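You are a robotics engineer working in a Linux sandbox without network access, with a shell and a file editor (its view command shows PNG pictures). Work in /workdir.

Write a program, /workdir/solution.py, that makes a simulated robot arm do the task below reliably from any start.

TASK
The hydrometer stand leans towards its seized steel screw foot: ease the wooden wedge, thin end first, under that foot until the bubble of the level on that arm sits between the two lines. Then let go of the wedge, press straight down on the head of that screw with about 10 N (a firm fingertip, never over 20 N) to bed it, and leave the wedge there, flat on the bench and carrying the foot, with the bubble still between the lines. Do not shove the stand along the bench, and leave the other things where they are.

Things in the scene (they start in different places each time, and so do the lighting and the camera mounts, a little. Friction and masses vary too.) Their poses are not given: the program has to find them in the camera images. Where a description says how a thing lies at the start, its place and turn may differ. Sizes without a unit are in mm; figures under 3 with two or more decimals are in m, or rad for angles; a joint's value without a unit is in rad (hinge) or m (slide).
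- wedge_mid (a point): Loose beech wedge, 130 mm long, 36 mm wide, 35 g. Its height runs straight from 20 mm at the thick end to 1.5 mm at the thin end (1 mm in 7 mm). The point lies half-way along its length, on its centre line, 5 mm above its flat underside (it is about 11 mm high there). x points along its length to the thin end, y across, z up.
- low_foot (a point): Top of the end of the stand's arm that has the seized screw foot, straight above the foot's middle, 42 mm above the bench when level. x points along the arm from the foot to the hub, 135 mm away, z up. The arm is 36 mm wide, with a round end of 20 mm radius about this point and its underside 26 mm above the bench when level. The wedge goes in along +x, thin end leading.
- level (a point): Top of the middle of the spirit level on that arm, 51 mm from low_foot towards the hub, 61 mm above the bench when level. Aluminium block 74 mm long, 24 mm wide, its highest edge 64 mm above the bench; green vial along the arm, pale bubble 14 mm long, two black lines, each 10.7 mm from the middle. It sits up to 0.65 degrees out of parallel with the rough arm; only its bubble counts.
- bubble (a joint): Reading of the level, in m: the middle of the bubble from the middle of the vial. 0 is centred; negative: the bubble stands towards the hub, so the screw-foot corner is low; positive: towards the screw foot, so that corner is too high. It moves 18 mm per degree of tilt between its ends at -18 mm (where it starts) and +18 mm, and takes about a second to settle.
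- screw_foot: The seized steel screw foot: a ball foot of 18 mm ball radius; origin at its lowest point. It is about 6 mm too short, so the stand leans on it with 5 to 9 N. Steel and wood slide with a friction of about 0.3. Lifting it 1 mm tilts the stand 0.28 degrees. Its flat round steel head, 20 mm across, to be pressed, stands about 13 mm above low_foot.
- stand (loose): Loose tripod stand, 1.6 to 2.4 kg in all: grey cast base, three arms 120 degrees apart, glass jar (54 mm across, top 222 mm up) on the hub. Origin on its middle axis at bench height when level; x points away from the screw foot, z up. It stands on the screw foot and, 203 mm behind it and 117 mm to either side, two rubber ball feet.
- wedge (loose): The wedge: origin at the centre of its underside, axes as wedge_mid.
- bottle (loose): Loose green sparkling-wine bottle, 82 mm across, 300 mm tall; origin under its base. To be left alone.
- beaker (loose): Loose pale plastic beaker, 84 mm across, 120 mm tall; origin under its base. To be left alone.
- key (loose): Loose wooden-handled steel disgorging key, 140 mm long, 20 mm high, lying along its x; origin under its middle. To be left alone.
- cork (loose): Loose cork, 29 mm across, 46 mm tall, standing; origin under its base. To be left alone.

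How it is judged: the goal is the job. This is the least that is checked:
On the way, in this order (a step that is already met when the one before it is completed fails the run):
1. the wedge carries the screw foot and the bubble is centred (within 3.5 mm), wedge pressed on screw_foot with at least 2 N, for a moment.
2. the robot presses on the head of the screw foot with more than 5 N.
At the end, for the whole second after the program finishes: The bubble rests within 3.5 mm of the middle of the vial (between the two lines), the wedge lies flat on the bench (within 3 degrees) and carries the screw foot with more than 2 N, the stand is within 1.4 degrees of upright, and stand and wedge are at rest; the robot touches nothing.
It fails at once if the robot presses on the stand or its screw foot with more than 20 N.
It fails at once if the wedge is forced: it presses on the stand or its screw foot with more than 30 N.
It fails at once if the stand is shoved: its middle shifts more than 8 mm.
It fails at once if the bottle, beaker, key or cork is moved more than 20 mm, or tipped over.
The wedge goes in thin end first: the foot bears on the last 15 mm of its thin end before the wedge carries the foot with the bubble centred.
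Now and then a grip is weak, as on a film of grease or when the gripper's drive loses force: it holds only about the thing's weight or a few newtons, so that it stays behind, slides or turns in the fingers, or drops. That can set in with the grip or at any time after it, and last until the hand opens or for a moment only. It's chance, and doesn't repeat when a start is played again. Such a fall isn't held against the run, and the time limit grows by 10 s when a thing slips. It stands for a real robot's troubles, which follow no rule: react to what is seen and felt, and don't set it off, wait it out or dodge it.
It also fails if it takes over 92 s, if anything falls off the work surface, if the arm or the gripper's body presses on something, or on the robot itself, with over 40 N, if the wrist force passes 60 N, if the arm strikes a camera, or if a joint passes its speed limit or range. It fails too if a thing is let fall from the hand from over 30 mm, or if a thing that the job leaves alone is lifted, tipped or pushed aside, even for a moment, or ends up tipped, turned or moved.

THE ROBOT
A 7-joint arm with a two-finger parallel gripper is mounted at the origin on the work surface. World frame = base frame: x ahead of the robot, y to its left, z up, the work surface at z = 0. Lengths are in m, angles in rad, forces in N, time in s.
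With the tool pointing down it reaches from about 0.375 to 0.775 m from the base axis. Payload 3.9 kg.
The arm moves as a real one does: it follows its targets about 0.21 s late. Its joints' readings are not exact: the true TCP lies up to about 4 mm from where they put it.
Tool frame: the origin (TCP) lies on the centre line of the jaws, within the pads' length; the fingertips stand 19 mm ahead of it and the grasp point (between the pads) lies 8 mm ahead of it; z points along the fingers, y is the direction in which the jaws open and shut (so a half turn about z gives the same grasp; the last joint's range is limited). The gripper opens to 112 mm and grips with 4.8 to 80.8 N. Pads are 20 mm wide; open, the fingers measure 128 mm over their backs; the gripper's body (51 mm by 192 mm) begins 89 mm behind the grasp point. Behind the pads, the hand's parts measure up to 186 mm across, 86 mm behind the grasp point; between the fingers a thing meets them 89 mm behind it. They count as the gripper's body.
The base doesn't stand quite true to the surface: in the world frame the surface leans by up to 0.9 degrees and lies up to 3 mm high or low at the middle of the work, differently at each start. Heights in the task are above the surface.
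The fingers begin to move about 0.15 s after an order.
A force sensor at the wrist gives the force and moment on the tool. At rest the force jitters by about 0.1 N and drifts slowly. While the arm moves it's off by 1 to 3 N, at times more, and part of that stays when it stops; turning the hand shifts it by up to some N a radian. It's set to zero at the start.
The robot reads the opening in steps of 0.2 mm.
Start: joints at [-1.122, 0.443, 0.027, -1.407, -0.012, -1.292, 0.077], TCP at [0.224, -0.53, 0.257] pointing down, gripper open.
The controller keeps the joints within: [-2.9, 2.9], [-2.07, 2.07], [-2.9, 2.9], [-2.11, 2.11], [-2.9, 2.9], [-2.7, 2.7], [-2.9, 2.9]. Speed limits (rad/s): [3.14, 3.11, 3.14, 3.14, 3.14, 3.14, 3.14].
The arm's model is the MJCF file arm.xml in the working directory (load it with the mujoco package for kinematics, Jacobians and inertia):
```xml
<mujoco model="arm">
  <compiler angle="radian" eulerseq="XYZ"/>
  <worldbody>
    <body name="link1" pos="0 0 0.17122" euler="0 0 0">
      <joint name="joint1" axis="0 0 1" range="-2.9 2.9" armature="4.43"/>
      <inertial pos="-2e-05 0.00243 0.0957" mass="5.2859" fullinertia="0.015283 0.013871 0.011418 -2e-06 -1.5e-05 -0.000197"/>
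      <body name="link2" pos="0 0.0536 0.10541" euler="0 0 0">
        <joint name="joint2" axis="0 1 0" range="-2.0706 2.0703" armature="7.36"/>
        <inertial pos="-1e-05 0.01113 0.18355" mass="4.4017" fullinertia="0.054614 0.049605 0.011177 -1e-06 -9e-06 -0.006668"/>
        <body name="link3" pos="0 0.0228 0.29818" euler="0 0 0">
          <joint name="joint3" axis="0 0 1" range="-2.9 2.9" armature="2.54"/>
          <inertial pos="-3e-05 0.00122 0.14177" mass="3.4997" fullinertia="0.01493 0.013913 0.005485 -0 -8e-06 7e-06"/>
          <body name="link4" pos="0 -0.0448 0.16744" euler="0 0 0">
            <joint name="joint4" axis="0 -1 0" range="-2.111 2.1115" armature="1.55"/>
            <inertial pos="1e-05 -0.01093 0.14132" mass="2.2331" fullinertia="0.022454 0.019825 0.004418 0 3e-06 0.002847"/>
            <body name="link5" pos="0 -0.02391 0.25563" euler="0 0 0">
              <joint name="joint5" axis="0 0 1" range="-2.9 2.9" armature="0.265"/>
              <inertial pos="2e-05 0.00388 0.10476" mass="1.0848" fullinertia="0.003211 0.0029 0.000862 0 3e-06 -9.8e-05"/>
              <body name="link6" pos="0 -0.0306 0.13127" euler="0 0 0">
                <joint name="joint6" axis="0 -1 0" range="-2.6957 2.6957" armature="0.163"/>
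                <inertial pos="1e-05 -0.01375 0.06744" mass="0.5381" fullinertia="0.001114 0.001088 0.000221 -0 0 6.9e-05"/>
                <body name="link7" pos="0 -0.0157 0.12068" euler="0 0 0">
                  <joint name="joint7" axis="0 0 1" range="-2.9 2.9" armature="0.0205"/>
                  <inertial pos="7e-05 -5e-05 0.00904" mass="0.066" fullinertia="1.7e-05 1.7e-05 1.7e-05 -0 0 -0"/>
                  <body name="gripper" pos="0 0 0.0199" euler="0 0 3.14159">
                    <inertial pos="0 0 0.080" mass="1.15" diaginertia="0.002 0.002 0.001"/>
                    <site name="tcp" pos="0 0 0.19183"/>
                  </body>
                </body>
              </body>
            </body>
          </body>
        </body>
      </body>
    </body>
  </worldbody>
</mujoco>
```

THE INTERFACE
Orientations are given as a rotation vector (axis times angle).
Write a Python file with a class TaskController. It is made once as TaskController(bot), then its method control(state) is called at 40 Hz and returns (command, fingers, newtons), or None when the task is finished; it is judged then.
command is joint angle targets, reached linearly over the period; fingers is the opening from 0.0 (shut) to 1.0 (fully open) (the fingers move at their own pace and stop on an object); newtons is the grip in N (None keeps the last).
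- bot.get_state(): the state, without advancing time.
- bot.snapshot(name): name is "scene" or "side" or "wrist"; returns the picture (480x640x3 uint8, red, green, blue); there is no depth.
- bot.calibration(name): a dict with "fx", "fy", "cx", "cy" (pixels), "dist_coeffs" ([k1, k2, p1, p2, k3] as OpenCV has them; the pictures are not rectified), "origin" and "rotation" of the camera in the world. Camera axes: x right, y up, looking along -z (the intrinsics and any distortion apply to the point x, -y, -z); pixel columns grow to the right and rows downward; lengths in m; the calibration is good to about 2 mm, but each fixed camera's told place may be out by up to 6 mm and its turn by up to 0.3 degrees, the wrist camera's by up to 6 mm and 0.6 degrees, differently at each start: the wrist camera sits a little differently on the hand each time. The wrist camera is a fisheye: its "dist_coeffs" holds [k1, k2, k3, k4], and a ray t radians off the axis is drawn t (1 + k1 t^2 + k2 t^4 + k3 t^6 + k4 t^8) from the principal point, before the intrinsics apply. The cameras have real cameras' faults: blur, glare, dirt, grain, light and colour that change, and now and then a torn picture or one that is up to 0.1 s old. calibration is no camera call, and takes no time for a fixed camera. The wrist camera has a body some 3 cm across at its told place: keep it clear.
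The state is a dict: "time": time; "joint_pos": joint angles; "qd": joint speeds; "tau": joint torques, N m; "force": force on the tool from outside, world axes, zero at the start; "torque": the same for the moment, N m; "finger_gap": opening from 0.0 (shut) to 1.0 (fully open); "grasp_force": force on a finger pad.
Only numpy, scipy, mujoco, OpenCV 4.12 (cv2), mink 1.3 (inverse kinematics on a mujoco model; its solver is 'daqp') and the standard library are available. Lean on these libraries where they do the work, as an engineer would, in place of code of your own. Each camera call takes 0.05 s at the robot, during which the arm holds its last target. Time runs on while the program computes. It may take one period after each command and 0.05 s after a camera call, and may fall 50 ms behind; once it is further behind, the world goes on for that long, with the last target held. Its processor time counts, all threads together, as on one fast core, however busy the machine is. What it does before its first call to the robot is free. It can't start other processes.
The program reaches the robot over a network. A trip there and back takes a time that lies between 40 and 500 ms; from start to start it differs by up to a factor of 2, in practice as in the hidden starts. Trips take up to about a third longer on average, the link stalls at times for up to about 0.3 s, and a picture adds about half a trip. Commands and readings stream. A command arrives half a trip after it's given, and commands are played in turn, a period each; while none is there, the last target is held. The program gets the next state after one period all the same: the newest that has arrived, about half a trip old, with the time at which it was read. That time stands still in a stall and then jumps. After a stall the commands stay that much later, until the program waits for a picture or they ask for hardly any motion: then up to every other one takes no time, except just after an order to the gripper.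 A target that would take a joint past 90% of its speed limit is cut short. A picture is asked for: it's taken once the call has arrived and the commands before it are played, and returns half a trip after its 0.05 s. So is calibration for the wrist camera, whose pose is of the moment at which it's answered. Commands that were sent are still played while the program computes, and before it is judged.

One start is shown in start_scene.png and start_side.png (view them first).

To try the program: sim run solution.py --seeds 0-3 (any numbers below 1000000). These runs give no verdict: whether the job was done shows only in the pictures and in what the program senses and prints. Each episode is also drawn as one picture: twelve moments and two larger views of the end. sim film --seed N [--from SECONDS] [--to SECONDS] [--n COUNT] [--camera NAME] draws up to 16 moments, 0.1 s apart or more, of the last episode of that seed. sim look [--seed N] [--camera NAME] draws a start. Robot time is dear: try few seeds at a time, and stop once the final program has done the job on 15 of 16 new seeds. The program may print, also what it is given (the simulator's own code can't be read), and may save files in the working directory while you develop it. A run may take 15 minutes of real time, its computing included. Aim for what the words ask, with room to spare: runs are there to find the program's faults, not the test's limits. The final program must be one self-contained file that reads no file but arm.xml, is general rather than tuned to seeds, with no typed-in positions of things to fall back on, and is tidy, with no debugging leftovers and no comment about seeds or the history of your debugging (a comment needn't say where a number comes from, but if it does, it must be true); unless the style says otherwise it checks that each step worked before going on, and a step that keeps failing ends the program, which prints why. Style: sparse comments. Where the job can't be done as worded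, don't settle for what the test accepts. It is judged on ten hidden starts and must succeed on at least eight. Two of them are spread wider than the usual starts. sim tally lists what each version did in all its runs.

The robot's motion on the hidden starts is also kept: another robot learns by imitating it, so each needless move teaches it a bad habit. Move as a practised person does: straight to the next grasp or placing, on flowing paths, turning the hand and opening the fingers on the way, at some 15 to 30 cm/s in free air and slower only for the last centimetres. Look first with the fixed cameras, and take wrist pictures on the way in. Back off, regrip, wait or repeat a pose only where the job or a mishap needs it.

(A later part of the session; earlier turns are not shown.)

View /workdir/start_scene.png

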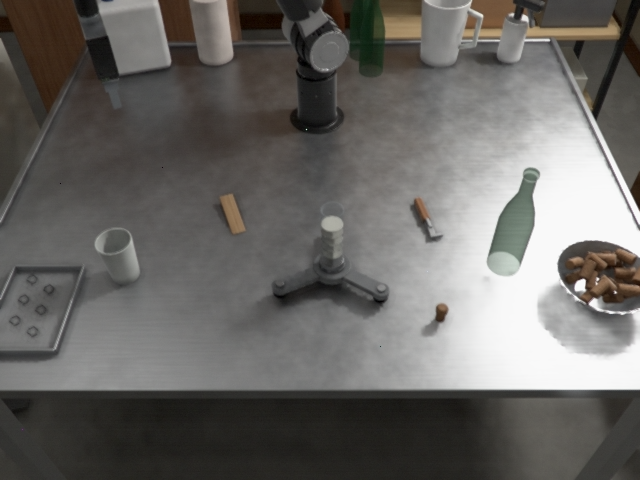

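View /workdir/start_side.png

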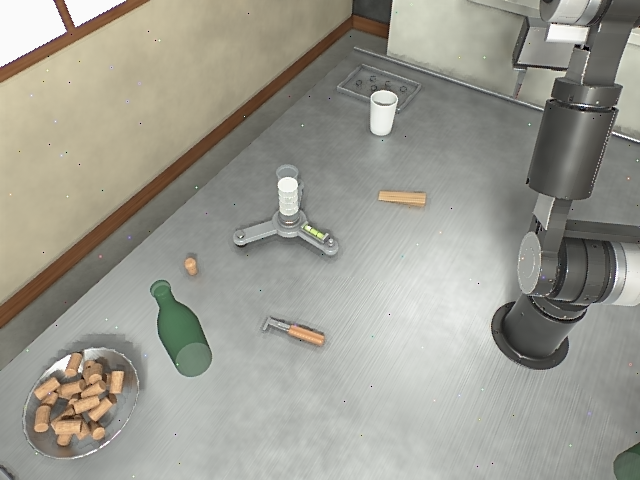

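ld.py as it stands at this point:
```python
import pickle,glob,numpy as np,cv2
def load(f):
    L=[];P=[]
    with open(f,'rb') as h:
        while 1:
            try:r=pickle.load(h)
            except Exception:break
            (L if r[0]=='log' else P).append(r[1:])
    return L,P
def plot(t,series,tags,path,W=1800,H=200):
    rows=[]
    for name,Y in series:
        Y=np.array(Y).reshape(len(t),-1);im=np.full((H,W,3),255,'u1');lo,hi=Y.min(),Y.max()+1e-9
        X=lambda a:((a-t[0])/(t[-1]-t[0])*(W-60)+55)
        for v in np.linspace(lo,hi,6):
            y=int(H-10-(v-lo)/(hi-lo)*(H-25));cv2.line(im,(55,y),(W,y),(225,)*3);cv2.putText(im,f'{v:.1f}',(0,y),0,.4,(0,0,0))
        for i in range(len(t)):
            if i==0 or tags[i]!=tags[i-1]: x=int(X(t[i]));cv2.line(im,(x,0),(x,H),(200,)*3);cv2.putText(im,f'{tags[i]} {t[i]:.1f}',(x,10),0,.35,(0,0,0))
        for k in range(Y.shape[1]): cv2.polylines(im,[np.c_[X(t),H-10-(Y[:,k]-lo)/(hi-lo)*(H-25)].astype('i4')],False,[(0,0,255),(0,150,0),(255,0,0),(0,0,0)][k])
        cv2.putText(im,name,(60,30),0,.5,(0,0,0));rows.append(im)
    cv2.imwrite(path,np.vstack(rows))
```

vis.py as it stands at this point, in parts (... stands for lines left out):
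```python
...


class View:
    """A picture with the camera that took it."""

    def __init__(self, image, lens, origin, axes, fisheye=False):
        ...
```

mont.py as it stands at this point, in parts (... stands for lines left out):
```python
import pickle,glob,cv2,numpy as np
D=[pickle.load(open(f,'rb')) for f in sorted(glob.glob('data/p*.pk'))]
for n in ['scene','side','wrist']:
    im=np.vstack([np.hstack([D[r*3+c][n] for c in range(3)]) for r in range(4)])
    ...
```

```bash
cd /workdir; cat > solution.py <<'E'
"""Level the hydrometer stand: ease the wedge under its screw foot, let go, and bed the screw.

A hand pose is (x, y, z, yaw, lean, swivel): the point between the fingertips, the heading of the camera's
side of the hand, its nose-down lean, and the angle of joint 3.
A wedge pose is (x, y, z, yaw, pitch) of the middle of its underside.
"""
from collections import deque
from itertools import product

import cv2
import mink
import mujoco
import numpy as np
from scipy import fft
from scipy.interpolate import BPoly
from scipy.ndimage import gaussian_filter1d, median_filter
from scipy.optimize import least_squares
from scipy.spatial import cKDTree
from scipy.spatial.transform import Rotation

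cv2.setNumThreads(1)

PERIOD = 0.025
UP = np.array([0.0, 0.0, 1.0])
TOOL_DOWN = np.diag([1.0, -1.0, -1.0])
FINGERTIP, FULL_GAP = 0.019, 0.112
PAD_X, PAD_DEPTH, PAD_Z = (-0.0096, 0.0096), (0.0, 0.0013), (-0.041, 0.0143)

WEDGE_LENGTH, WEDGE_WIDTH, WEDGE_THICK, WEDGE_THIN = 0.130, 0.036, 0.020, 0.0015
SLOPE = (WEDGE_THICK - WEDGE_THIN) / WEDGE_LENGTH
ARM_LENGTH, ARM_TOP, HEAD_TOP, SHORT_BY = 0.135, 0.042, 0.055, 0.006
LEVEL_AT, LEVEL_TOP, LINE_AT, VIAL_END, BUBBLE_END = 0.051, 0.061, 0.0107, 0.029, 0.018
BUBBLE_PER_TRAVEL = 0.018 * 280 * SLOPE
BUBBLE_LAG = 0.35

GRIP_AT = 0.080  # from the thin end: close to the centre of mass
GRIP_HEIGHT = 0.0025
GRIP_FORCE = 22.0
OPEN_GAP = 0.064
HOVER = 0.055
NOSE_DOWN = 0.06
RUN_UP = 0.035  # from the thin end to the foot's middle, before landing
NEAREST = 0.025  # from the fingers to the foot's middle
PRESS_FORCE = 10.0
CENTRED = 0.0027
ATTEMPTS = 5


class Mishap(Exception):
    """A step went wrong in a way that a fresh grip can mend."""


class Failure(Exception):
    """The job cannot go on."""


def heading(yaw):
    return np.array([np.cos(yaw), np.sin(yaw), 0.0])


def turn(yaw, pitch=0.0):
    c, s, cp, sp = np.cos(yaw), np.sin(yaw), np.cos(pitch), np.sin(pitch)
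    return np.array([[c * cp, -s, c * sp], [s * cp, c, s * sp], [-sp, 0.0, cp]])


def wrap(angle):
    return (angle + np.pi) % (2 * np.pi) - np.pi


def shifted(pose, offset):
    return np.r_[pose[:3] + offset, pose[3:]]


def ramp(values, low, high):
    return np.clip((values - low) / (high - low), 0, 1)


# ---------------------------------------------------------------- seeing

class View:
    """A picture with the camera that took it."""

    def __init__(self, image, lens, origin, axes, fisheye=False):
        self.image = cv2.medianBlur(image, 3).astype(np.float32)
        self.lens, self.origin, self.axes, self.fisheye = lens, np.array(origin), axes, fisheye
        self.hidden = np.zeros(image.shape[:2], np.uint8)

    def project(self, points):
        v = (points - self.origin) @ (self.axes * [1, -1, -1])
        if self.fisheye:
            r = np.hypot(v[..., 0], v[..., 1]) + 1e-12
            t = np.arctan2(r, v[..., 2])
            scale = t * np.polyval([*self.lens["dist_coeffs"][3::-1], 1], t * t) / r
        else:
            scale = 1 / v[..., 2]
        lens = self.lens
        return v[..., :2] * scale[..., None] * [lens["fx"], lens["fy"]] + [lens["cx"], lens["cy"]]

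    def hide(self, corners):
        hull = cv2.convexHull(np.rint(self.project(corners)).astype(np.int32))
        cv2.fillConvexPoly(self.hidden, hull, 1)

    def shows(self, pixels):
        return cv2.remap(self.hidden, pixels.astype(np.float32), None, cv2.INTER_NEAREST, borderValue=1) == 0

    def plan(self, grid):
        """The colours at a grid of points, and which of them are in sight."""
        pixels = self.project(grid).astype(np.float32)
        return cv2.remap(self.image, pixels, None, cv2.INTER_LINEAR, borderMode=cv2.BORDER_REPLICATE), self.shows(pixels)

    def neutral(self):
        """The picture with the light's tint taken out."""
        colours = self.image[:380:8, ::8].reshape(-1, 3) + 1
        tint = np.median(colours / colours.mean(1, keepdims=True), 0)
        return cv2.GaussianBlur(self.image, (0, 0), 0.8) / tint


def plan_grid(xs, ys, z):
    x, y = np.meshgrid(xs, ys, indexing="ij")
    return np.stack([x, y, np.full_like(x, z)], -1)


def box(xs, ys, zs):
    return np.array(list(product(xs, ys, zs)))


def colour_excess(view, first, second):
    """One channel less another, as a share of the brightness; close up, of the brightness round about."""
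    image = view.neutral()
    brightness = image @ np.full(3, 1 / 3, np.float32)
    if view.fisheye:
        brightness = cv2.blur(brightness, (61, 61))
    return (image[..., first] - image[..., second]) / (brightness + 20)


def fit_outlines(view, layer, bodies, guess, slack, reaches):
    """Fit the outlines of the convex bodies(terms) to the layer's edges; slack is each term's likely error.

    Returns the terms, the share of the outline that found its edge, and the misfit.
    """
    guess, slack = np.array(guess, float), np.array(slack)
    step = np.zeros(len(guess))
    for reach in reaches:
        corners = bodies(guess + step * slack)
        pixels = view.project(corners).reshape(-1, 2)
        unit, mix, normals = np.eye(len(pixels)), [], []
        for first in range(0, len(pixels), 8):
            hull = first + cv2.convexHull(pixels[first:first + 8].astype(np.float32), returnPoints=False).ravel()
            for a, b in zip(hull, np.roll(hull, -1)):
                edge = pixels[b] - pixels[a]
                length = np.linalg.norm(edge)
                for t in np.linspace(0.12, 0.88, min(int(length / 2.5), 24)):
                    mix.append((1 - t) * unit[a] + t * unit[b])
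                    normals.append([edge[1] / length, -edge[0] / length])
        mix, normals = np.array(mix), np.array(normals)
        at = view.project(mix @ corners.reshape(-1, 3))
        offsets = np.arange(-reach - 1, reach + 1.01, 0.25)
        probes = (at[:, None] + offsets[:, None] * normals[:, None]).astype(np.float32)
        profile = cv2.remap(layer, probes, None, cv2.INTER_CUBIC, borderMode=cv2.BORDER_REPLICATE)
        drop = profile[:, :-8] - profile[:, 8:]
        usable = view.shows(probes).all(1)
        found = usable & (drop.max(1) > 0.03)
        if found.sum() < 12:
            return guess, 0.0, 4.0
        edges = at + offsets[4:-4][drop.argmax(1), None] * normals

        def misfit(trial):
            points = view.project(mix @ bodies(guess + trial * slack).reshape(-1, 3))
            return np.r_[((points - edges) * normals).sum(1)[found], trial]

        fit = least_squares(misfit, step, loss="soft_l1", f_scale=0.7, max_nfev=8)
        step = fit.x
    gaps = np.abs(fit.fun[:-len(guess)])
    return guess + step * slack, (gaps < 2).sum() / usable.sum(), np.mean(np.minimum(gaps, 2) ** 2)


def mount_error(view, gap):
    """How far the wrist camera sits from its told place, by the red pads; the view is in the tool's frame."""
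    pads = np.array([box(PAD_X, side * (gap / 2 + np.array(PAD_DEPTH)), PAD_Z) for side in (-1, 1)])
    return fit_outlines(view, colour_excess(view, 0, 1), lambda error: pads - error, np.zeros(3), [0.003] * 3, (20, 7, 3))


def wedge_corners(pose):
    half, side = WEDGE_LENGTH / 2, WEDGE_WIDTH / 2
    profile = [(-half, 0), (-half, WEDGE_THICK), (half, WEDGE_THIN), (half, 0)]
    return np.array([(a, b, c) for a, c in profile for b in (-side, side)]) @ turn(pose[3], pose[4]).T + pose[:3]


def thin_end(wedge):
    return wedge[:3] + turn(wedge[3], wedge[4])[:, 0] * WEDGE_LENGTH / 2


def woodiness(view, grid):
    """1 where a plan view is wood-coloured, 0 where it is not; and what is in sight."""
    plan, seen = view.plan(grid)
    if view.fisheye:
        tint = np.median(plan[seen] + 4, 0)
    else:
        small = cv2.medianBlur(plan[::3, ::3].astype(np.uint8), 21)
        tint = cv2.resize(cv2.blur(small + np.float32(4), (5, 5)), plan.shape[1::-1])
    plan = cv2.GaussianBlur(plan, (0, 0), 0.7) * tint.mean(-1, keepdims=True) / tint
    r, g, b = np.moveaxis(plan / (plan.mean(2, keepdims=True) + 10), -1, 0)
    low = 0.1 if view.fisheye else 0.04
    return ramp(r - b, low, low + 0.08) * (r > g - 0.04) * (r - g < 3 * (g - b)), seen


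def match_wedge(wood, seen, step, yaws):
    """For each yaw and cell, how well a wedge there covers the wood and is ringed by bare bench."""
    x, y, _ = np.moveaxis(plan_grid(*[np.arange(-22, 23) * step] * 2, 0), -1, 0)
    evidence = ((wood - 0.4) * seen).astype(np.float32)
    scores = []
    for yaw in yaws:
        along, across = x * np.cos(yaw) + y * np.sin(yaw), y * np.cos(yaw) - x * np.sin(yaw)
        outside = np.maximum(np.abs(along) - WEDGE_LENGTH / 2, np.abs(across) - WEDGE_WIDTH / 2)
        body, ring = ramp(-outside, -step / 2, step / 2), (outside > 0.01) & (outside < 0.022)
        kernel = body / body.sum() / 0.6 - 0.5 * ring / ring.sum()
        scores.append(cv2.filter2D(evidence, -1, kernel.astype(np.float32), borderType=cv2.BORDER_CONSTANT))
    return np.array(scores)


def find_wedge(views, grid, least):
    """The wedge's pose as each view has it, with the thin end first and last, best first; None if not in the grid."""
    yaws = np.radians(np.arange(0, 180, 7.5))
    step = grid[1, 0, 0] - grid[0, 0, 0]
    scores = [match_wedge(*woodiness(view, grid), step, yaws) for view in views]
    k, cells, score = joint_peak(scores, 2)
    if score < least:
        return None
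    ways = [[], []]
    for view, cell in zip(views, cells):
        layer = colour_excess(view, 0, 2)
        slack = [0.02, 0.02, 0.008 if view.fisheye else 1e-4, 0.2, 0.003]
        for way, yaw in zip(ways, (yaws[k], yaws[k] - np.pi)):
            guess = [*(grid[cell] - 0.008 * UP), yaw, 0]
            way.append(fit_outlines(view, layer, wedge_corners, guess, slack, (16, 6, 3) if view.fisheye else (4, 2.5)))
    return sorted(ways, key=lambda way: sum(misfit for _, _, misfit in way))


def joint_peak(scores, slack):
    """Best yaw, each view's best cell and their mean score, where the views may disagree by slack cells."""
    window = np.ones((2 * slack + 1,) * 2, np.uint8)
    both = np.array([sum(cv2.dilate(score[k], window) for score in scores) for k in range(len(scores[0]))])
    k, i, j = np.unravel_index(both.argmax(), both.shape)
    top, left = max(i - slack, 0), max(j - slack, 0)
    near = [score[k, top:i + slack + 1, left:j + slack + 1] for score in scores]
    cells = [tuple(np.add(np.unravel_index(part.argmax(), part.shape), (top, left))) for part in near]
    return k, cells, both.max() / len(scores)


def straight(start, end, count):
    along = np.subtract(end, start) / np.linalg.norm(np.subtract(end, start))
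    return np.c_[np.linspace(start, end, count), np.tile(np.cross(along, UP), (count, 1))]


def arc(centre, radius, first, last, count):
    normals = np.array([heading(angle) for angle in np.linspace(first, last, count)])
    return np.c_[centre + radius * normals, normals]


def turned(outline, yaw):
    return (outline.reshape(-1, 3) @ turn(yaw).T).reshape(-1, 6)


def edge_field(view, grid, blur):
    """Edge directions in a plan view as doubled-angle complex numbers, strong and faint edges made alike."""
    plan, seen = view.plan(grid)
    grey = cv2.GaussianBlur(np.log(plan.mean(2) + 15), (0, 0), blur)
    slope = cv2.Sobel(grey, cv2.CV_32F, 0, 1) + 1j * cv2.Sobel(grey, cv2.CV_32F, 1, 0)
    power = np.abs(slope) ** 2
    return seen * slope ** 2 / (power + 6 * np.median(power) + 1e-3)


def outline_spectrum(outline, step, shape):
    stencil = np.zeros(shape, np.complex64)
    np.add.at(stencil, tuple(np.rint(outline[:, :2] / step).astype(int).T), (outline[:, 3] + 1j * outline[:, 4]) ** 2)
    return np.conj(fft.fft2(stencil / len(outline)))


def limeness(plan):
    r, g, b = np.moveaxis(plan, -1, 0)
    return (g - 0.25 * r - 0.75 * b) / (g + 20)


BENCH = (0.15, 0.92), (-0.62, 0.62)
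STAND_STEP, STAND_SHAPE = 0.003, (320, 480)
STAND_YAWS = np.radians(np.arange(-60, 60, 3))
ONE_ARM = np.vstack([straight((-0.05, side, 0), (-0.125, side, 0), 16) for side in (-0.018, 0.018)]
                    + [arc((-ARM_LENGTH, 0, 0), 0.02, 1.65, 4.65, 13)])
TRIPODS = [outline_spectrum(np.vstack([turned(ONE_ARM, yaw + n * 2 * np.pi / 3) for n in range(3)]), STAND_STEP, STAND_SHAPE)
           for yaw in STAND_YAWS]
ARM_END = np.vstack([arc((0, 0, 0.029), 0.02, 1.3, 5.0, 50), arc((0, 0, 0.044), 0.01, 0, 6.1, 30),
                     arc((0, 0, 0.049), 0.0063, 0, 6.1, 30)]
                    + [straight((x, -0.011, 0.058), (x, 0.011, 0.058), 14) for x in (0.014, 0.022)]
                    + [straight((0.015, y, 0.058), (0.021, y, 0.058), 6) for y in (-0.012, 0.012)])


def bench_grid(step, z):
    return plan_grid(*(np.arange(*span, step) for span in BENCH), z)


def find_stand(views):
    """(x, y, 0, yaw) of the screw foot: a tripod's outline that has the green vial on one arm."""
    grid = bench_grid(STAND_STEP, ARM_TOP - 0.003)
    rows, cols = grid.shape[:2]
    spectra = [fft.fft2(edge_field(view, grid, 0.7), STAND_SHAPE) for view in views]
    scores = [np.array([fft.ifft2(spectrum * tripod).real[:rows, :cols] for tripod in TRIPODS]) for spectrum in spectra]
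    patch = plan_grid(np.linspace(-0.02, 0.02, 21) + LEVEL_AT - ARM_LENGTH, np.linspace(-0.018, 0.018, 19), 0.014)
    for _ in range(4):
        k, cells, score = joint_peak(scores, 2)
        yaws = STAND_YAWS[k] + np.array([0, 2, -2]) * np.pi / 3
        lime = np.zeros(3)
        for view, cell in zip(views, cells):
            for n, yaw in enumerate(yaws):
                across = limeness(view.plan(patch @ turn(yaw).T + grid[cell])[0]).mean(0)
                lime[n] += max(across[4:-4].max() - max(across[0], across[-1]), 0)
        if score > 0.35 and lime.max() > 0.06:
            yaw = yaws[lime.argmax()]
            foot = np.mean([grid[cell] for cell in cells], 0) - ARM_LENGTH * heading(yaw)
            return np.array([foot[0], foot[1], 0.0, yaw])
        for one, (i, j) in zip(scores, cells):
            one[:, max(i - 10, 0):i + 10, max(j - 10, 0):j + 10] = 0
    return None


def find_foot(view, foot):
    """The screw foot's place from a close view of the arm's end, or None."""
    step, half, height = 0.0006, 90, 0.045
    outline = turned(ARM_END, foot[3])
    for reach in (32, 6):
        centre = foot[:3] + height * UP
        rays = outline[:, :3] + foot[:3] - view.origin
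        flat = view.origin + rays * ((centre - view.origin)[2] / rays[:, 2:]) - centre
        field = edge_field(view, plan_grid(*[np.arange(-half, half) * step] * 2, 0) + centre, 1.3)
        score = fft.ifft2(fft.fft2(field) * outline_spectrum(np.c_[flat, outline[:, 3:]], step, field.shape)).real
        score = score[half - reach:half + reach + 1, half - reach:half + reach + 1]
        i, j = np.unravel_index(score.argmax(), score.shape)
        foot = shifted(foot, np.array([i - reach, j - reach, 0]) * step)
    return foot if score.max() > 0.25 else None


def read_level(view, foot, lift):
    """(bubble, exact, foot) from a close view of the vial, or None.

    If not exact, the bubble is out of sight towards the hub and stands at that reading or below it.
    """
    step = 0.00025
    xs, ys = np.arange(-0.045, 0.045, step), np.arange(-0.02, 0.02, 2 * step)
    axes = turn(foot[3])
    middle = foot[:3] + axes @ [LEVEL_AT, 0, LEVEL_TOP - 0.002 + 0.75 * (lift - SHORT_BY)]
    plan, seen = view.plan(plan_grid(xs, ys, 0) @ axes.T + middle)
    lime = limeness(plan) * seen
    lime = np.clip(lime - np.median(lime[seen]), 0, None) if seen.any() else lime
    vial = lime > max(0.5 * np.percentile(lime, 97), 0.08)
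    rows = np.flatnonzero((vial.sum(1) > 20) & (vial.sum(1) < 34))
    if len(rows) < 50:
        return None
    centres = vial[rows] @ ys / vial[rows].sum(1)
    skew = np.cov(xs[rows], centres, bias=True)[0, 1] / (xs[rows].var() + 1e-5)
    side = np.median(centres - skew * xs[rows])
    middle, axes = middle + side * axes[:, 1], turn(foot[3] + skew)
    plan, seen = view.plan(plan_grid(xs, np.linspace(-0.005, 0.005, 21), 0) @ axes.T + middle)
    seen = seen.all(1)

    green = gaussian_filter1d(plan[:, [0, 1, 2, 3, -4, -3, -2, -1], 1].mean(1), 1)
    usual = median_filter(green, 29)
    dark = np.clip(1 - green / (usual + 1), 0, None) * seen
    lime = limeness(plan).mean(1)
    lime /= np.median(lime[rows])
    trials = np.arange(-0.008, 0.008, step / 2)

    def along(profile, offset):
        return np.interp(trials + offset, xs, profile)

    lines = along(dark, -LINE_AT) + along(gaussian_filter1d(dark, 2), LINE_AT)
    start = along(lime, 0.003 - VIAL_END) - along(lime, -0.003 - VIAL_END)
    centre = trials[np.argmax(lines + 0.3 * start)]
    marks = []
    for expected in (centre - LINE_AT, centre + LINE_AT):
        weights = np.clip(dark - 0.1, 0, None) * (np.abs(xs - expected) < 0.0015)
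        marks.append(weights @ xs / weights.sum() if weights.max() > 0.05 else None)
    if marks[0] is None:
        return None
    centre = marks[0] + LINE_AT if marks[1] is None else np.mean(marks)
    foot = np.r_[(middle + (centre - LEVEL_AT) * axes[:, 0])[:2], foot[2], foot[3] + skew]

    inside = seen & (np.abs(xs - centre) < VIAL_END - 0.0025)
    g, b = plan[inside, 6:15, 1].mean(1), plan[inside, 6:15, 2].mean(1)
    pale = gaussian_filter1d((b - np.percentile(b / (g + 1), 30) * g) / (np.percentile(g, 40) + 5), 1.5)
    place = xs[inside] - centre
    half = 0.0058
    if pale.max() < 0.2:
        return max(half - place[-1], -BUBBLE_END), False, foot
    bright = np.flatnonzero(pale > 0.45 * pale.max())
    peak = np.median(place[bright])
    bright = place[bright][np.abs(place[bright] - peak) < 0.009]
    if bright[-1] > place[-1] - 0.001:
        return -(bright[0] + half), True, foot
    return -(bright[0] + bright[-1]) / 2, True, foot


# ---------------------------------------------------------------- moving

class Arm:
    def __init__(self):
        self.model = mujoco.MjModel.from_xml_path("arm.xml")
        self.data = mujoco.MjData(self.model)
        self.configuration = mink.Configuration(self.model)
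        self.tool = mink.FrameTask("tcp", "site", position_cost=1.0, orientation_cost=0.3)
        self.elbow = mink.PostureTask(self.model, cost=[0, 0, 0.01, 0, 0, 0, 0])
        self.limits = [mink.ConfigurationLimit(self.model, min_distance_from_limits=0.025)]

    def forward(self, joints):
        self.data.qpos[:] = joints
        mujoco.mj_kinematics(self.model, self.data)
        return self.data.site_xpos[0].copy(), self.data.site_xmat[0].reshape(3, 3).copy()

    def pose(self, joints):
        tcp, axes = self.forward(joints)
        return np.r_[tcp + FINGERTIP * axes[:, 2], np.arctan2(axes[1, 0], axes[0, 0]), -np.arcsin(axes[2, 0]), joints[2]]

    def solve(self, joints, pose, rounds=2):
        axes = turn(pose[3], pose[4]) @ TOOL_DOWN
        self.tool.set_target(mink.SE3.from_rotation_and_translation(mink.SO3.from_matrix(axes), pose[:3] - FINGERTIP * axes[:, 2]))
        self.elbow.set_target(np.full(7, pose[5]))
        self.configuration.update(joints)
        for _ in range(rounds):
            change = mink.solve_ik(self.configuration, [self.tool, self.elbow], 1.0, "daqp", damping=1e-7, limits=self.limits)
            self.configuration.integrate_inplace(change, 1.0)
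        return self.configuration.q

    def reaches(self, pose):
        """Whether the pose leaves the elbow and the last joint some room."""
        bearing, swivel = np.arctan2(pose[1], pose[0]), pose[5]
        guess = [bearing - 0.8 * swivel, 0.6 - 0.2 * swivel, swivel, -1.8, -swivel, -0.8, wrap(bearing - pose[3] + swivel)]
        joints = self.solve(np.clip(guess, -2.8, 2.8), pose, 6)
        return joints[3] > -2.05 and abs(joints[6]) < 2.8 and np.linalg.norm(self.pose(joints)[:3] - pose[:3]) < 0.001


def curve(*controls):
    return BPoly(np.array(controls)[:, None], [0, 1])(np.linspace(0, 1, 120))


def lengths(path):
    """Distance along a path of poses, turns counting too."""
    return np.r_[0, np.cumsum(np.linalg.norm(np.diff(path, axis=0) * [1, 1, 1, 0.15, 0.15, 0.1], axis=1) + 1e-9)]


def timed(path, speed, ease=0.5):
    """One pose per period along the path, easing in and out."""
    distance = lengths(path)
    cruise = max(int(distance[-1] / speed / PERIOD), int(0.4 / PERIOD))
    travel = np.cumsum(np.convolve(np.ones(cruise), np.hanning(int(ease / PERIOD))[1:-1]))
    return np.array([np.interp(travel / travel[-1] * distance[-1], distance, column) for column in path.T]).T


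def hand_spheres(gap, holding):
    """(x, y, z, radius) of balls that cover the hand, about the point between the fingertips."""
    balls = [(0, side * (gap / 2 + out), z, radius) for side in (-1, 1)
             for out, z, radius in ((0.003, 0.008, 0.011), (0.004, 0.028, 0.012), (0.006, 0.05, 0.014), (0.012, 0.078, 0.02))]
    balls += [(0, y, z, 0.033) for y in np.linspace(-0.075, 0.075, 5) for z in (0.12, 0.16)]
    balls.append((0.083, 0.017, 0.192, 0.022))
    if holding:
        balls += [(GRIP_AT - x, y, 0.005, 0.011) for x in np.linspace(0.009, WEDGE_LENGTH - 0.009, 8) for y in (-0.009, 0.009)]
    return np.array(balls)


def stand_surface(foot):
    """Points over the stand's outside."""
    hub = foot[:3] + ARM_LENGTH * heading(foot[3])
    parts = [arc((0, 0, z), radius, 0, 6, 20)[:, :3] for radius, zs in ((0.027, np.linspace(0.05, 0.222, 16)), (0.05, (0.03, 0.05))) for z in zs]
    for n in range(3):
        parts += [turned(ONE_ARM, foot[3] + n * 2 * np.pi / 3)[:, :3] + z * UP for z in (0.022, 0.032, ARM_TOP)]
    parts.append(box(np.linspace(-0.121, -0.047, 10), (-0.012, 0, 0.012), [0.064]) @ turn(foot[3]).T)
    parts.append(turned(arc((-ARM_LENGTH, 0, HEAD_TOP), 0.01, 0, 6, 8), foot[3])[:, :3])
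    return cKDTree(np.vstack(parts) + hub)


def clearances(path, balls, surface):
    centres = np.array([balls[:, :3] @ turn(pose[3], pose[4]).T + pose[:3] for pose in path])
    return (surface.query(centres, distance_upper_bound=0.08)[0] - balls[:, 3]).min(1)


def clear_path(candidates, balls, surface, margin):
    """The shortest path that keeps the margin from the stand, or as much of it as its ends do."""
    for path in sorted(candidates, key=lambda path: lengths(path)[-1]):
        room = clearances(path[np.linspace(0, len(path) - 1, 30).astype(int)], balls, surface)
        if room.min() > min(margin, room[0] - 0.001, room[-1] - 0.001):
            return path
    raise Failure("no clear way past the stand")


# ---------------------------------------------------------------- the job

class TaskController:
    def __init__(self, bot):
        self.arm = Arm()
        self.bot = bot
        self.gap, self.grip_force = FULL_GAP, GRIP_FORCE
        self.history = deque(maxlen=200)
        self.steps = self.job()

    def control(self, state):
        self.take_in(state)
        try:
            next(self.steps)
        except StopIteration:
            return None
        except Failure as why:
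            print(f"Stopped: {why}")
            return None
        return self.joints, self.gap / FULL_GAP, self.grip_force

    def take_in(self, state):
        self.fresh = not self.history or state["time"] > self.history[-1][0]
        self.state, self.actual = state, self.arm.pose(state["joint_pos"])
        if self.fresh:
            self.history.append((state["time"], self.actual, np.array(state["force"])))

    def force(self, count=2):
        return np.mean([force for _, _, force in list(self.history)[-count:]], 0)

    def felt(self, count=2):
        return self.force(count) - self.free_force

    def has_wedge(self):
        return abs(self.state["finger_gap"] * FULL_GAP - WEDGE_WIDTH) < 0.004

    def job(self):
        self.survey()
        for _ in range(ATTEMPTS):
            try:
                under_foot = yield from self.take_wedge()
                if not under_foot:
                    yield from self.carry()
                    yield from self.land()
                yield from self.ease_in()
                yield from self.bed_screw()
                return
            except Mishap as what:
                print(f"At {self.state['time']:.1f} s {what}")
                yield from self.let_go()
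        raise Failure(f"the stand is not level after {ATTEMPTS} grips")

    # ---- pictures

    def fixed_views(self):
        views = []
        for name in ("scene", "side"):
            lens = self.bot.calibration(name)
            views.append(View(self.bot.snapshot(name), lens, lens["origin"], Rotation.from_rotvec(lens["rotation"]).as_matrix()))
        return views

    def wrist_view(self):
        image = self.bot.snapshot("wrist")
        self.take_in(self.bot.get_state())
        tcp, axes = self.arm.forward(self.state["joint_pos"])
        view = View(image, self.lens, tcp + axes @ self.mount, axes @ self.mount_axes, fisheye=True)
        inner = self.state["finger_gap"] * FULL_GAP / 2 - 0.001
        for side in (-1, 1):
            view.hide(box((-0.011, 0.011), (side * inner, side * (inner + 0.012)), (FINGERTIP, -0.04)) @ axes.T + tcp)
            view.hide(box((-0.014, 0.014), (side * inner, side * (inner + 0.03)), (-0.035, -0.08)) @ axes.T + tcp)
        view.hide(box((0.024, -0.024), np.linspace(-0.096, 0.096, 9), [-0.08]) @ axes.T + tcp)
        view.hidden[400:] = 1
        return view

    def survey(self):
        self.joints = np.array(self.state["joint_pos"])
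        self.pose = self.actual.copy()
        self.free_force = self.force()
        self.calibrate_wrist()
        for _ in range(3):
            views = self.fixed_views()
            self.wedge, self.foot = self.wedge_from_afar(views), find_stand(views)
            if self.wedge is not None and self.foot is not None:
                return
        raise Failure("the fixed cameras do not show the " + ("wedge" if self.wedge is None else "stand"))

    def calibrate_wrist(self):
        self.lens = self.bot.calibration("wrist")
        tcp, axes = self.arm.forward(self.joints)
        self.mount = axes.T @ (self.lens["origin"] - tcp)
        self.mount_axes = axes.T @ Rotation.from_rotvec(self.lens["rotation"]).as_matrix()
        for _ in range(3):
            view = View(self.bot.snapshot("wrist"), self.lens, self.mount, self.mount_axes, fisheye=True)
            error, support, _ = mount_error(view, self.state["finger_gap"] * FULL_GAP)
            if support > 0.5:
                self.mount = self.mount + error
                return
        raise Failure("the wrist camera does not show the finger pads")

    @staticmethod
    def wedge_from_afar(views):
        ways = find_wedge(views, bench_grid(0.004, 0.008), 0.55)
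        if ways is None:
            return None
        return np.average([pose for pose, _, _ in ways[0]], 0, [support + 0.01 for _, support, _ in ways[0]])

    def wedge_from_above(self):
        grid = plan_grid(*[np.arange(-0.16, 0.16, 0.004)] * 2, 0.008) + [*self.actual[:2], self.wedge[2]]
        axes = turn(self.foot[3])
        for _ in range(3):
            view = self.wrist_view()
            view.hide(box((-0.022, ARM_LENGTH), (-0.022, 0.022), (0.02, 0.045)) @ axes.T + self.foot[:3])
            ways = find_wedge([view], grid, 0.3)
            if ways is None:
                continue
            (best,), (other,) = ways
            if np.cos(other[0][3] - self.wedge[3]) > 0.5 and other[2] < best[2] + 0.5:
                best = other
            if best[1] > 0.7:
                return best[0]
        return None

    def level_reading(self):
        lift = WEDGE_THIN + SLOPE * self.depth()
        reading = read_level(self.wrist_view(), self.foot, max(lift, 0))
        if reading is None:
            return None
        self.foot = reading[2]
        return reading[:2]

    def settled_bubble(self):
        """The bubble's place once two pictures agree on it."""
        last = None
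        for _ in range(8):
            reading = self.level_reading()
            if reading is not None:
                if last is not None and abs(reading[0] - last) < 0.0004:
                    return reading[0]
                last = reading[0]
            yield from self.hold(0.1)
        raise Failure("the level cannot be read")

    def depth(self):
        """How far the thin end is past the foot's middle."""
        return (thin_end(self.wedge) - self.foot[:3]) @ heading(self.wedge[3])

    # ---- motions

    def command(self, pose):
        self.pose = np.array(pose)
        self.joints = self.arm.solve(self.joints, self.pose)

    def hold(self, seconds):
        for _ in range(round(seconds / PERIOD)):
            yield

    def settle(self, within=0.0008):
        for _ in range(60):
            if np.linalg.norm(self.actual[:3] - self.pose[:3]) < within:
                break
            yield

    def follow(self, path, speed, stop=lambda: False):
        """Run along the path; returns False if stop() cut it short."""
        poses = timed(path, speed)
        start_force = self.force()
        for n, pose in enumerate(poses):
            if stop():
                for ahead in n + np.cumsum(np.linspace(1, 0, 8)):
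                    self.command([np.interp(ahead, np.arange(len(poses)), column) for column in poses.T])
                    yield
                return False
            if np.linalg.norm(self.force(3)) > np.linalg.norm(start_force) + 25:
                self.command(np.r_[self.actual[:3] + 0.003 * UP, self.pose[3:]])
                yield
                raise Mishap("the hand ran into something")
            self.command(pose)
            yield
        return True

    def sink(self, speed, lead):
        """This period's step down, never more than lead below the hand, so that a late reading builds little force."""
        return -np.clip(self.pose[2] - self.actual[2] + lead, 0, speed * PERIOD) * self.fresh

    def posture(self, poses):
        """The least (lean, swivel) that brings all the poses within reach."""
        choices = [(0, swivel) for swivel in np.arange(0, -1.3, -0.2)] + [(lean, -1.2) for lean in (0.04, 0.08, 0.12)]
        for lean, swivel in choices:
            if all(self.arm.reaches(np.r_[pose[:4], pose[4] + lean, swivel]) for pose in poses):
                return lean, swivel
        raise Failure("the wedge or the foot is out of reach")

    def is_under_foot(self):
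        beside = (self.foot[:3] - self.wedge[:3]) @ turn(self.wedge[3])[:, 1]
        return -0.009 < self.depth() < 0.09 and abs(beside) < 0.014 and abs(wrap(self.wedge[3] - self.foot[3])) < 0.5

    def grip_pose(self):
        """(x, y, z, yaw, 0) of the hand on the wedge."""
        back = np.clip(self.depth() + 0.05, GRIP_AT, 0.115) if self.is_under_foot() else GRIP_AT
        point = self.wedge[:3] + (WEDGE_LENGTH / 2 - back) * heading(self.wedge[3]) + GRIP_HEIGHT * UP
        bearing = np.arctan2(point[1], point[0])
        return np.r_[point, bearing + wrap(self.wedge[3] - bearing), 0]

    def run_up_pose(self):
        """(x, y, z, yaw, lean) of the hand with the wedge's nose just above the bench, short of the foot."""
        point = self.foot[:3] - (GRIP_AT + RUN_UP) * heading(self.foot[3])
        return np.r_[point + (GRIP_HEIGHT + GRIP_AT * NOSE_DOWN + 0.007) * UP, self.foot[3], NOSE_DOWN]

    def hover_over_wedge(self):
        grip = self.grip_pose()
        lean, swivel = self.posture([grip] if self.is_under_foot() else [self.run_up_pose(), grip])
        goal = np.r_[grip[:3] + HOVER * UP - 0.012 * heading(grip[3]), grip[3], lean, swivel]
        start = self.pose
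        rise = max(goal[2] - start[2], 0)
        inward = -heading(np.arctan2(self.foot[1], self.foot[0]))
        paths = [curve(start, shifted(start, (rise + (rise > 0) * high) * UP), shifted((start + goal) / 2, high * UP + back * inward),
                       shifted(goal, (high + 0.3 * max(start[2] - goal[2], 0)) * UP), goal)
                 for high, back in product((0, 0.05, 0.12, 0.25), (0, 0.06))]
        self.gap = OPEN_GAP
        yield from self.follow(clear_path(paths, hand_spheres(OPEN_GAP, False), stand_surface(self.foot), 0.025), 0.28)
        yield from self.settle()

    def take_wedge(self):
        """Grip the wedge by its sides; returns whether it lies under the foot already."""
        for _ in range(4):
            yield from self.hover_over_wedge()
            seen = self.wedge_from_above()
            if seen is None:
                self.wedge = self.wedge_from_afar(self.fixed_views())
                if self.wedge is None:
                    raise Failure("the wedge is nowhere to be seen")
                continue
            near = np.linalg.norm(seen[:2] - self.wedge[:2]) < 0.03 and abs(wrap(seen[3] - self.wedge[3])) < 0.35
            self.wedge = seen
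            if near:
                break
        else:
            raise Failure("the wrist camera cannot make out the wedge")
        under_foot = self.is_under_foot()
        if not under_foot:
            self.foot[2] = self.wedge[2]
        goal = np.r_[self.grip_pose()[:4], self.pose[4:]]
        goal[2] += 0.01 * goal[4]
        if clearances([goal], hand_spheres(OPEN_GAP, False), stand_surface(self.foot))[0] < 0.006:
            self.gap = WEDGE_WIDTH + 0.012
            if clearances([goal], hand_spheres(self.gap, False), stand_surface(self.foot))[0] < -0.002:
                raise Failure("the wedge lies too close to the stand to be gripped")
        self.free_force = self.force(4)
        above = shifted(goal, 0.03 * UP - 0.006 * heading(goal[3]))
        yield from self.follow(curve(self.pose, above, goal), 0.09)
        yield from self.settle(0.002)
        self.gap, self.grip_force = 0.0, GRIP_FORCE
        for _ in range(60):
            yield
            if self.has_wedge() and self.state["grasp_force"] > 0.5 * GRIP_FORCE:
                break
        if not self.has_wedge():
            raise Mishap("the fingers missed the wedge")
        yield from self.hold(0.05)
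        hand, axes = self.actual, turn(self.actual[3], self.actual[4])
        ahead = (self.wedge[:3] - hand[:3]) @ heading(hand[3])
        self.in_hand = axes.T @ (ahead * heading(hand[3]) + (self.wedge[2] - hand[2]) * UP), hand[4]
        return under_foot

    def track_wedge(self):
        offset, lean = self.in_hand
        hand = self.actual
        self.wedge = np.r_[hand[:3] + turn(hand[3], hand[4]) @ offset, hand[3], hand[4] - lean]

    def lost_wedge(self):
        if self.has_wedge():
            self.track_wedge()
        return not self.has_wedge()

    def carry(self):
        """Take the wedge low over the bench, round the stand, to just short of the foot."""
        start = self.pose
        goal = np.r_[self.run_up_pose(), start[5]]
        goal[4] += start[4]
        toward_start = turn(goal[3])[:, 1] * np.sign((start[:3] - goal[:3]) @ turn(goal[3])[:, 1])
        paths = []
        for high, out, back, aside in product((0.034, 0.12), (0, 0.05, 0.1, 0.16), (0, 0.025), (0, 0.06, 0.12)):
            paths.append(curve(start, shifted(start, high * UP), shifted(start, high * UP - out * heading(start[3])),
                               shifted(goal, (high - 0.012) * UP - back * heading(goal[3]) + aside * toward_start),
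                               shifted(goal, (high - 0.022) * UP + 0.3 * aside * toward_start), goal))
        inner = min(np.hypot(*start[:2]), np.hypot(*goal[:2]), 0.44) - 0.006
        paths = [path for path in paths if np.hypot(path[:, 0], path[:, 1]).min() > inner]
        path = clear_path(paths, hand_spheres(WEDGE_WIDTH, True), stand_surface(self.foot), 0.018)
        arrived = yield from self.follow(path, 0.2, self.lost_wedge)
        yield from self.settle()
        if not arrived or self.lost_wedge():
            raise Mishap("the wedge slipped out of the fingers")

    def aim(self):
        """Check the wedge in the fingers and find the foot, in one picture."""
        for _ in range(3):
            view = self.wrist_view()
            self.track_wedge()
            foot = find_foot(view, self.foot)
            view.hidden[int(view.project(self.actual[:3] + 0.02 * heading(self.actual[3]))[1]):] = 1
            wedge, support, _ = fit_outlines(view, colour_excess(view, 0, 2), wedge_corners, self.wedge,
                                             [0.004, 0.002, 0.001, 0.02, 0.02], (20, 6, 3))
            held = support > 0.8 and np.linalg.norm(thin_end(wedge) - thin_end(self.wedge)) < 0.005
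            if held and foot is not None:
                self.foot = foot
                return
        if not held:
            raise Mishap("the wedge moved in the fingers")
        raise Failure("the wrist camera cannot make out the screw foot")

    def land(self):
        """Glide forward and down until the nose meets the bench and the wedge lies flat."""
        self.aim()
        self.free_force = self.force(4)
        ahead, left = turn(self.pose[3]).T[:2]
        aside = (self.foot[:3] - thin_end(self.wedge)) @ left
        run = -self.depth() - 0.012
        floor = self.pose[2] - 0.026
        touched = False
        while self.felt()[2] < 4.5:
            if self.lost_wedge():
                raise Mishap("the wedge slipped out of the fingers")
            if self.pose[2] < floor:
                raise Mishap("the wedge found no bench to rest on")
            touched = touched or self.felt(3)[2] > 1.2
            down = self.sink(0.003, 0.0007) if touched else self.sink(0.007, 0.002)
            forward = np.clip(run / 0.8, 0.001, 0.016) * PERIOD * self.fresh
            sideways = np.clip(aside / 0.25, -0.02, 0.02) * PERIOD
            run, aside = run - forward, aside - sideways
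            self.command(shifted(self.pose, forward * ahead + sideways * left + down * UP))
            yield
        self.lie_flat()

    def lie_flat(self):
        """Note that the wedge now lies flat in the fingers, which also gives the bench's height here."""
        offset, lean = self.in_hand
        hand = self.actual
        level = turn(0, lean) @ offset
        self.in_hand = turn(0, hand[4]).T @ level, hand[4]
        self.track_wedge()
        self.foot[2] = self.wedge[2]

    def slide(self, speed, seconds):
        """Push the wedge on, keeping it lightly pressed to the bench."""
        ahead = heading(self.pose[3])
        for _ in range(round(seconds / PERIOD)):
            if self.lost_wedge():
                raise Mishap("the wedge slipped out of the fingers")
            felt = self.felt()
            if -felt @ ahead > 15 + 0.5 * max(felt[2], 0):
                raise Mishap("the wedge jammed")
            rise = np.clip(0.00018 * (felt[2] - 3), -0.0012, 0.35 * speed)
            self.command(shifted(self.pose, (speed * ahead + rise * UP) * PERIOD * self.fresh))
            yield

    def draw_back(self, distance):
        """Ease the wedge out with its heel raised, then lay it flat again."""
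        ahead = heading(self.pose[3])
        raised = shifted(self.pose, 0.004 * UP)
        yield from self.follow(curve(self.pose, raised, shifted(raised, -distance * ahead - 0.002 * UP)), 0.02)
        yield from self.settle()
        floor = self.pose[2] - 0.008
        while self.felt()[2] < 4.5 and self.pose[2] > floor:
            self.command(shifted(self.pose, self.sink(0.003, 0.0007) * UP + 0.002 * PERIOD * ahead))
            yield

    def ease_in(self):
        """Push the wedge in, watching the bubble, until the bubble rests in the middle."""
        ahead = heading(self.pose[3])
        self.track_wedge()
        first_goal, misses, draws = None, 0, 0
        start_foot = None
        goal = self.actual[:3] @ ahead + max(0.012 - self.depth(), 0)
        yield from self.slide(0.012, max(goal - 0.008 - self.pose[:3] @ ahead, 0) / 0.012)
        for _ in range(80):
            reading = self.level_reading()
            limit = self.foot[:3] @ ahead - NEAREST
            if reading is None:
                misses += 1
                if misses > 6:
                    raise Mishap("the level is out of sight")
                goal = max(goal, min(self.pose[:3] @ ahead + 0.003, limit - 0.035))
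            else:
                misses = 0
                bubble, exact = reading
                start_foot = self.foot if start_foot is None else start_foot
                if np.linalg.norm(self.foot[:2] - start_foot[:2]) > 0.005:
                    raise Mishap("the stand began to slide")
                times, travel = zip(*[(time, pose[:3] @ ahead) for time, pose, _ in self.history])
                goal = np.interp(times[-1] - BUBBLE_LAG, times, travel) - bubble / BUBBLE_PER_TRAVEL
                if exact and bubble > -0.014:
                    first_goal = goal if first_goal is None else first_goal
                    if goal > first_goal + 0.012:
                        raise Mishap("the wedge is sliding in the fingers")
                still = abs(self.pose[:3] @ ahead - np.interp(times[-1] - 0.6, times, travel)) < 0.0012
                if exact and still and abs(bubble) < 0.0012:
                    return
                if exact and still and bubble > 0:
                    if bubble < 0.002:
                        return
                    draws += 1
                    if draws > 2:
                        raise Mishap("the bubble keeps overshooting")
                    yield from self.draw_back(bubble / BUBBLE_PER_TRAVEL + 0.007)
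                    first_goal = None
                    continue
            remaining = goal - self.pose[:3] @ ahead
            room = limit - self.pose[:3] @ ahead
            if remaining > 0.002 and room < 0.001:
                raise Mishap("the fingers came up to the stand before the bubble was centred")
            yield from self.slide(np.clip(min(remaining, room) / 0.55, 0, 0.012), 0.35)
        raise Mishap("the bubble would not come to the middle")

    def open_fingers(self):
        self.gap = WEDGE_WIDTH + 0.016
        for _ in range(60):
            yield
            if self.state["finger_gap"] * FULL_GAP > WEDGE_WIDTH + 0.006:
                return
        raise Failure("the fingers do not open")

    def let_go(self):
        """Put the wedge down if it is still held in the air, and open the hand."""
        floor = self.foot[2] - 0.006
        while self.gap == 0 and self.has_wedge() and abs(self.felt()[2]) < 3.5 and self.pose[2] > floor and self.wedge[2] > self.foot[2] + 0.002:
            self.track_wedge()
            self.command(shifted(self.pose, self.sink(0.01, 0.002) * UP))
            yield
        self.wedge = np.r_[self.wedge[:2], self.foot[2], self.wedge[3], 0]
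        yield from self.open_fingers()

    def bed_screw(self):
        """Let go of the wedge, press the screw's head with the shut fingertips, and check the bubble."""
        yield from self.open_fingers()
        start = self.pose
        head = self.foot[:3] + (HEAD_TOP - SHORT_BY + WEDGE_THIN + SLOPE * self.depth()) * UP - 0.001 * heading(self.foot[3])
        over = np.r_[head + 0.005 * UP, start[3], 0, start[5]]
        risen = np.r_[start[:2], head[2] + 0.02, over[3:]]

        def shut_when_clear():
            if self.pose[2] > self.foot[2] + ARM_TOP:
                self.gap, self.grip_force = 0.0, 10.0
            return False

        yield from self.follow(curve(start, risen, risen, shifted(over, 0.02 * UP), over), 0.15, shut_when_clear)
        yield from self.settle()
        bubble = yield from self.settled_bubble()
        if abs(bubble) > CENTRED:
            raise Mishap(f"the bubble went to {1000 * bubble:.1f} mm on letting go")
        yield from self.press(head[2] - 0.008)
        yield from self.follow(curve(self.pose, shifted(self.pose, 0.025 * UP)), 0.08)
        yield from self.settle(0.002)
        bubble = yield from self.settled_bubble()
        if abs(bubble) > CENTRED:
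            raise Mishap(f"the bubble went to {1000 * bubble:.1f} mm on bedding the screw")
        print(f"Done: the screw is bedded and the bubble rests at {1000 * bubble:+.1f} mm")

    def press(self, floor):
        self.free_force = self.force(4)
        held = 0.0
        touched = False
        for _ in range(round(12 / PERIOD)):
            push = self.felt()[2]
            if self.pose[2] < floor:
                break
            if not touched and push > 1.5:
                touched = True
                yield from self.hold(0.3)
                continue
            if not touched:
                down = self.sink(0.003, 0.0006)
            else:
                down = -0.00016 * max(PRESS_FORCE - push, 0) * PERIOD * self.fresh
            self.command(shifted(self.pose, down * UP))
            held += PERIOD * (push > PRESS_FORCE - 1)
            if held > 0.5:
                return
            yield
        raise Mishap("the fingertips missed the screw's head")
E
cat > dbg_tail.py <<'E'

import pickle as _pk, time as _tm, os as _os
class _Bot:
    def __init__(s,b,c): s.b=b;s.c=c
    def get_state(s): return s.b.get_state()
    def calibration(s,n):
        c=s.b.calibration(n);s.c._w(('cal',n,c));return c
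    def snapshot(s,n):
        im=s.b.snapshot(n);c=s.c
        c._w(('pic',c._tag(),n,im,{k:getattr(c,k,None) for k in('foot','wedge','mount','mount_axes')},s.b.get_state()));return im
_Base=TaskController
class TaskController(_Base):
    def __init__(s,bot):
        s._n=f'/workdir/runs/r{_tm.time_ns()}.pk';s._f=open(s._n,'wb',buffering=0);print(s._n);s._last='';s._seq=[]
        super().__init__(_Bot(bot,s))
    def _w(s,r): _pk.dump(r,s._f)
    def _tag(s): return s._last
    def control(s,st):
        r=super().control(st)
        g=s.steps;names=[]
        while g is not None and getattr(g,'gi_frame',None): names.append(g.gi_code.co_name);g=g.gi_yieldfrom
        names=[n for n in names[1:] if n not in('follow','hold','slide','settle')]
        t=names[-1] if names else ''
        if t!=s._last: s._seq.append(f'{t}@{st["time"]:.1f}')
        s._last=t
        s._w(('log',t,st,s.pose.copy(),s.actual[:3].copy(),s.joints.copy()))
        if r is None: print(' '.join(s._seq));print('reads',getattr(s,'_r',''))
        return r
    def level_reading(s):
        r=super().level_reading();s._r=getattr(s,'_r','')+(f' {s.depth()*1e3:.1f}:'+('x' if r is None else f'{"" if r[1] else "<"}{r[0]*1e3:.1f}'));return r
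    def aim(s):
        f=s.foot.copy();super().aim();print('aim shift',((s.foot-f)*1e3).round(1),'foot',s.foot.round(3),'posture',s.pose[4:].round(2))
    def lie_flat(s):
        z=s.foot[2];super().lie_flat();print('bench',round(z*1e3,1),'->',round(s.foot[2]*1e3,1))
    def press(s,floor):
        z=floor+.008;t=None;pk=0
        for _ in super().press(floor):
            pk=max(pk,s.felt()[2])
            if t is None and s.felt()[2]>1.5: t=s.actual[2];off=turn(s.foot[3]).T@(s.actual[:3]-s.foot[:3])
            yield
        print('head err',round((t-z)*1e3,1),'off',(off[:2]*1e3).round(1),'press',round(pk,1))
E
mkdir -p runs
cat > t2.py <<'E'
import pickle,glob,time
from solution import *
from ld import load
np.set_printoptions(precision=4,suppress=True,linewidth=150)
D=[pickle.load(open(f,'rb')) for f in sorted(glob.glob('data/p*.pk'))]
def V(d,n): c=d[n+'_c']; return View(d[n],c,c['origin'],Rotation.from_rotvec(c['rotation']).as_matrix(),n=='wrist')
A=Arm()
for d in D:
    vs=[V(d,'scene'),V(d,'side')]
    t=time.process_time();w=TaskController.wedge_from_afar(vs);t1=time.process_time();s=find_stand(vs);t2=time.process_time()
    v=V(d,'wrist');p,M=A.forward(d['st']['joint_pos']);v.origin=M.T@(v.origin-p);v.axes=M.T@v.axes
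    e=mount_error(v,.112);print(w,s,(e[0]*1e3).round(1),np.round(e[1:],2),np.round([t1-t,t2-t1,time.process_time()-t2],2))
L,P=load(sorted(glob.glob('data/e*'))[-1]);P=[p for p in P if p[1]=='wrist']
foot=np.array([.55,.003,-.003,-.052])
for k,(tag,n,im,c,st) in enumerate(P):
    v=View(im,c,c['origin'],Rotation.from_rotvec(c['rotation']).as_matrix(),True)
    t=time.process_time();r=read_level(v,foot,.005);t=time.process_time()-t
    print(k,tag,find_foot(v,foot) if 1<k<6 else '',r,round(t,3))
E
python t2.py
```

```text
[ 0.5594 -0.2212  0.     -0.3461 -0.    ] [ 0.5522  0.0051  0.     -0.0524] [ 3.2 -1.4 -2.9] [0.86 0.99] [0.2  0.16 0.01]
[ 0.4897 -0.3297  0.     -0.6574  0.0002] [ 0.519  -0.0249  0.     -0.2094] [ 1.7 -1.8  0.3] [0.87 0.76] [0.17 0.11 0.01]
[0.5447 0.276  0.     0.2885 0.0004] [0.4665 0.0366 0.     0.3665] [ 0.4  3.8 -5.8] [0.62 2.16] [0.17 0.11 0.02]
[ 0.5075 -0.3149  0.      0.1363  0.0002] [ 0.5841 -0.0347  0.      0.3142] [-1.5 -0.5 -0.3] [0.86 1.24] [0.17 0.11 0.01]
[ 0.5847  0.2702  0.     -3.1365 -0.0008] [ 0.5781 -0.0203  0.     -0.3142] [-2.5 -0.6 -7.7] [0.97 0.88] [0.17 0.11 0.01]
[ 0.4413 -0.2424  0.      0.6881  0.0003] [0.519  0.0715 0.     0.    ] [-1.1 -2.1  2.6] [0.86 0.88] [0.17 0.1  0.02]
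[ 0.3947 -0.2886  0.      2.8634 -0.0005] [ 0.5387 -0.0139  0.     -0.1571] [-4.9 -1.7 -4.6] [0.73 1.52] [0.17 0.11 0.02]
[ 0.5303  0.2002  0.     -0.4677  0.0001] [ 0.4695  0.1101  0.     -0.2094] [-1.3  1.5  0.3] [0.66 1.46] [0.17 0.1  0.01]
[ 0.4135  0.2129  0.     -0.5027  0.0004] [ 0.5326 -0.0241  0.     -0.2618] [ 1.9  3.4 -5.4] [0.86 1.08] [0.17 0.12 0.01]
[ 0.4521 -0.2361  0.      0.0182  0.0001] [0.4778 0.1105 0.     0.576 ] [ 0.1  1.6 -1. ] [0.71 1.33] [0.17 0.1  0.01]
[ 0.5199 -0.3198  0.     -0.8082  0.    ] [0.4965 0.0584 0.     0.2094] [-1.4 -3.1 -1.6] [0.87 1.34] [0.16 0.11 0.01]
[ 0.4783  0.1887  0.     -3.1385 -0.0007] [ 0.4608  0.0114  0.     -0.6283] [ 3.3 -2.3 -4. ] [0.87 1.19] [0.16 0.1  0.01]
0 hover  None 0.004
1 grip  None 0.002
2 lift [ 0.5446  0.     -0.003  -0.052 ] None 0.002
3 touch2 [ 0.5458  0.     -0.003  -0.052 ] None 0.002
4 push0 [ 0.5446  0.     -0.003  -0.052 ] None 0.002
5 push1 [ 0.5446  0.     -0.003  -0.052 ] None 0.002
6 push2  (np.float64(0.015479170695058954), False, array([ 0.5436,  0.0011, -0.003 , -0.0753])) 0.003
7 push3  (np.float64(0.00857173562234822), False, array([ 0.5445,  0.0013, -0.003 , -0.0873])) 0.003
8 push4  (np.float64(0.0012253839399801961), False, array([ 0.5451,  0.001 , -0.003 , -0.083 ])) 0.003
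9 push5  (np.float64(-0.006414575620825619), True, array([ 0.5456,  0.0009, -0.003 , -0.0796])) 0.003
10 push6  (np.float64(-0.0016090120537597908), True, array([ 0.5461,  0.0009, -0.003 , -0.0839])) 0.003
11 push7  (np.float64(0.0041628921065359915), True, array([ 0.5465,  0.0008, -0.003 , -0.0852])) 0.003
12 push8  (np.float64(0.010396021282874382), True, array([ 0.5467,  0.0008, -0.003 , -0.0848])) 0.003
13 open  (np.float64(0.010408905492238697), True, array([ 0.5466,  0.0008, -0.003 , -0.0849])) 0.003
14 up  (np.float64(0.010424421945243475), True, array([ 0.5468,  0.0005, -0.003 , -0.0814])) 0.003
15 up  (np.float64(0.010666203351279366), True, array([ 0.5466,  0.0012, -0.003 , -0.0837])) 0.003
16 touch3  (np.float64(0.009962616949809957), True, array([ 0.5461,  0.0012, -0.003 , -0.0849])) 0.003
```

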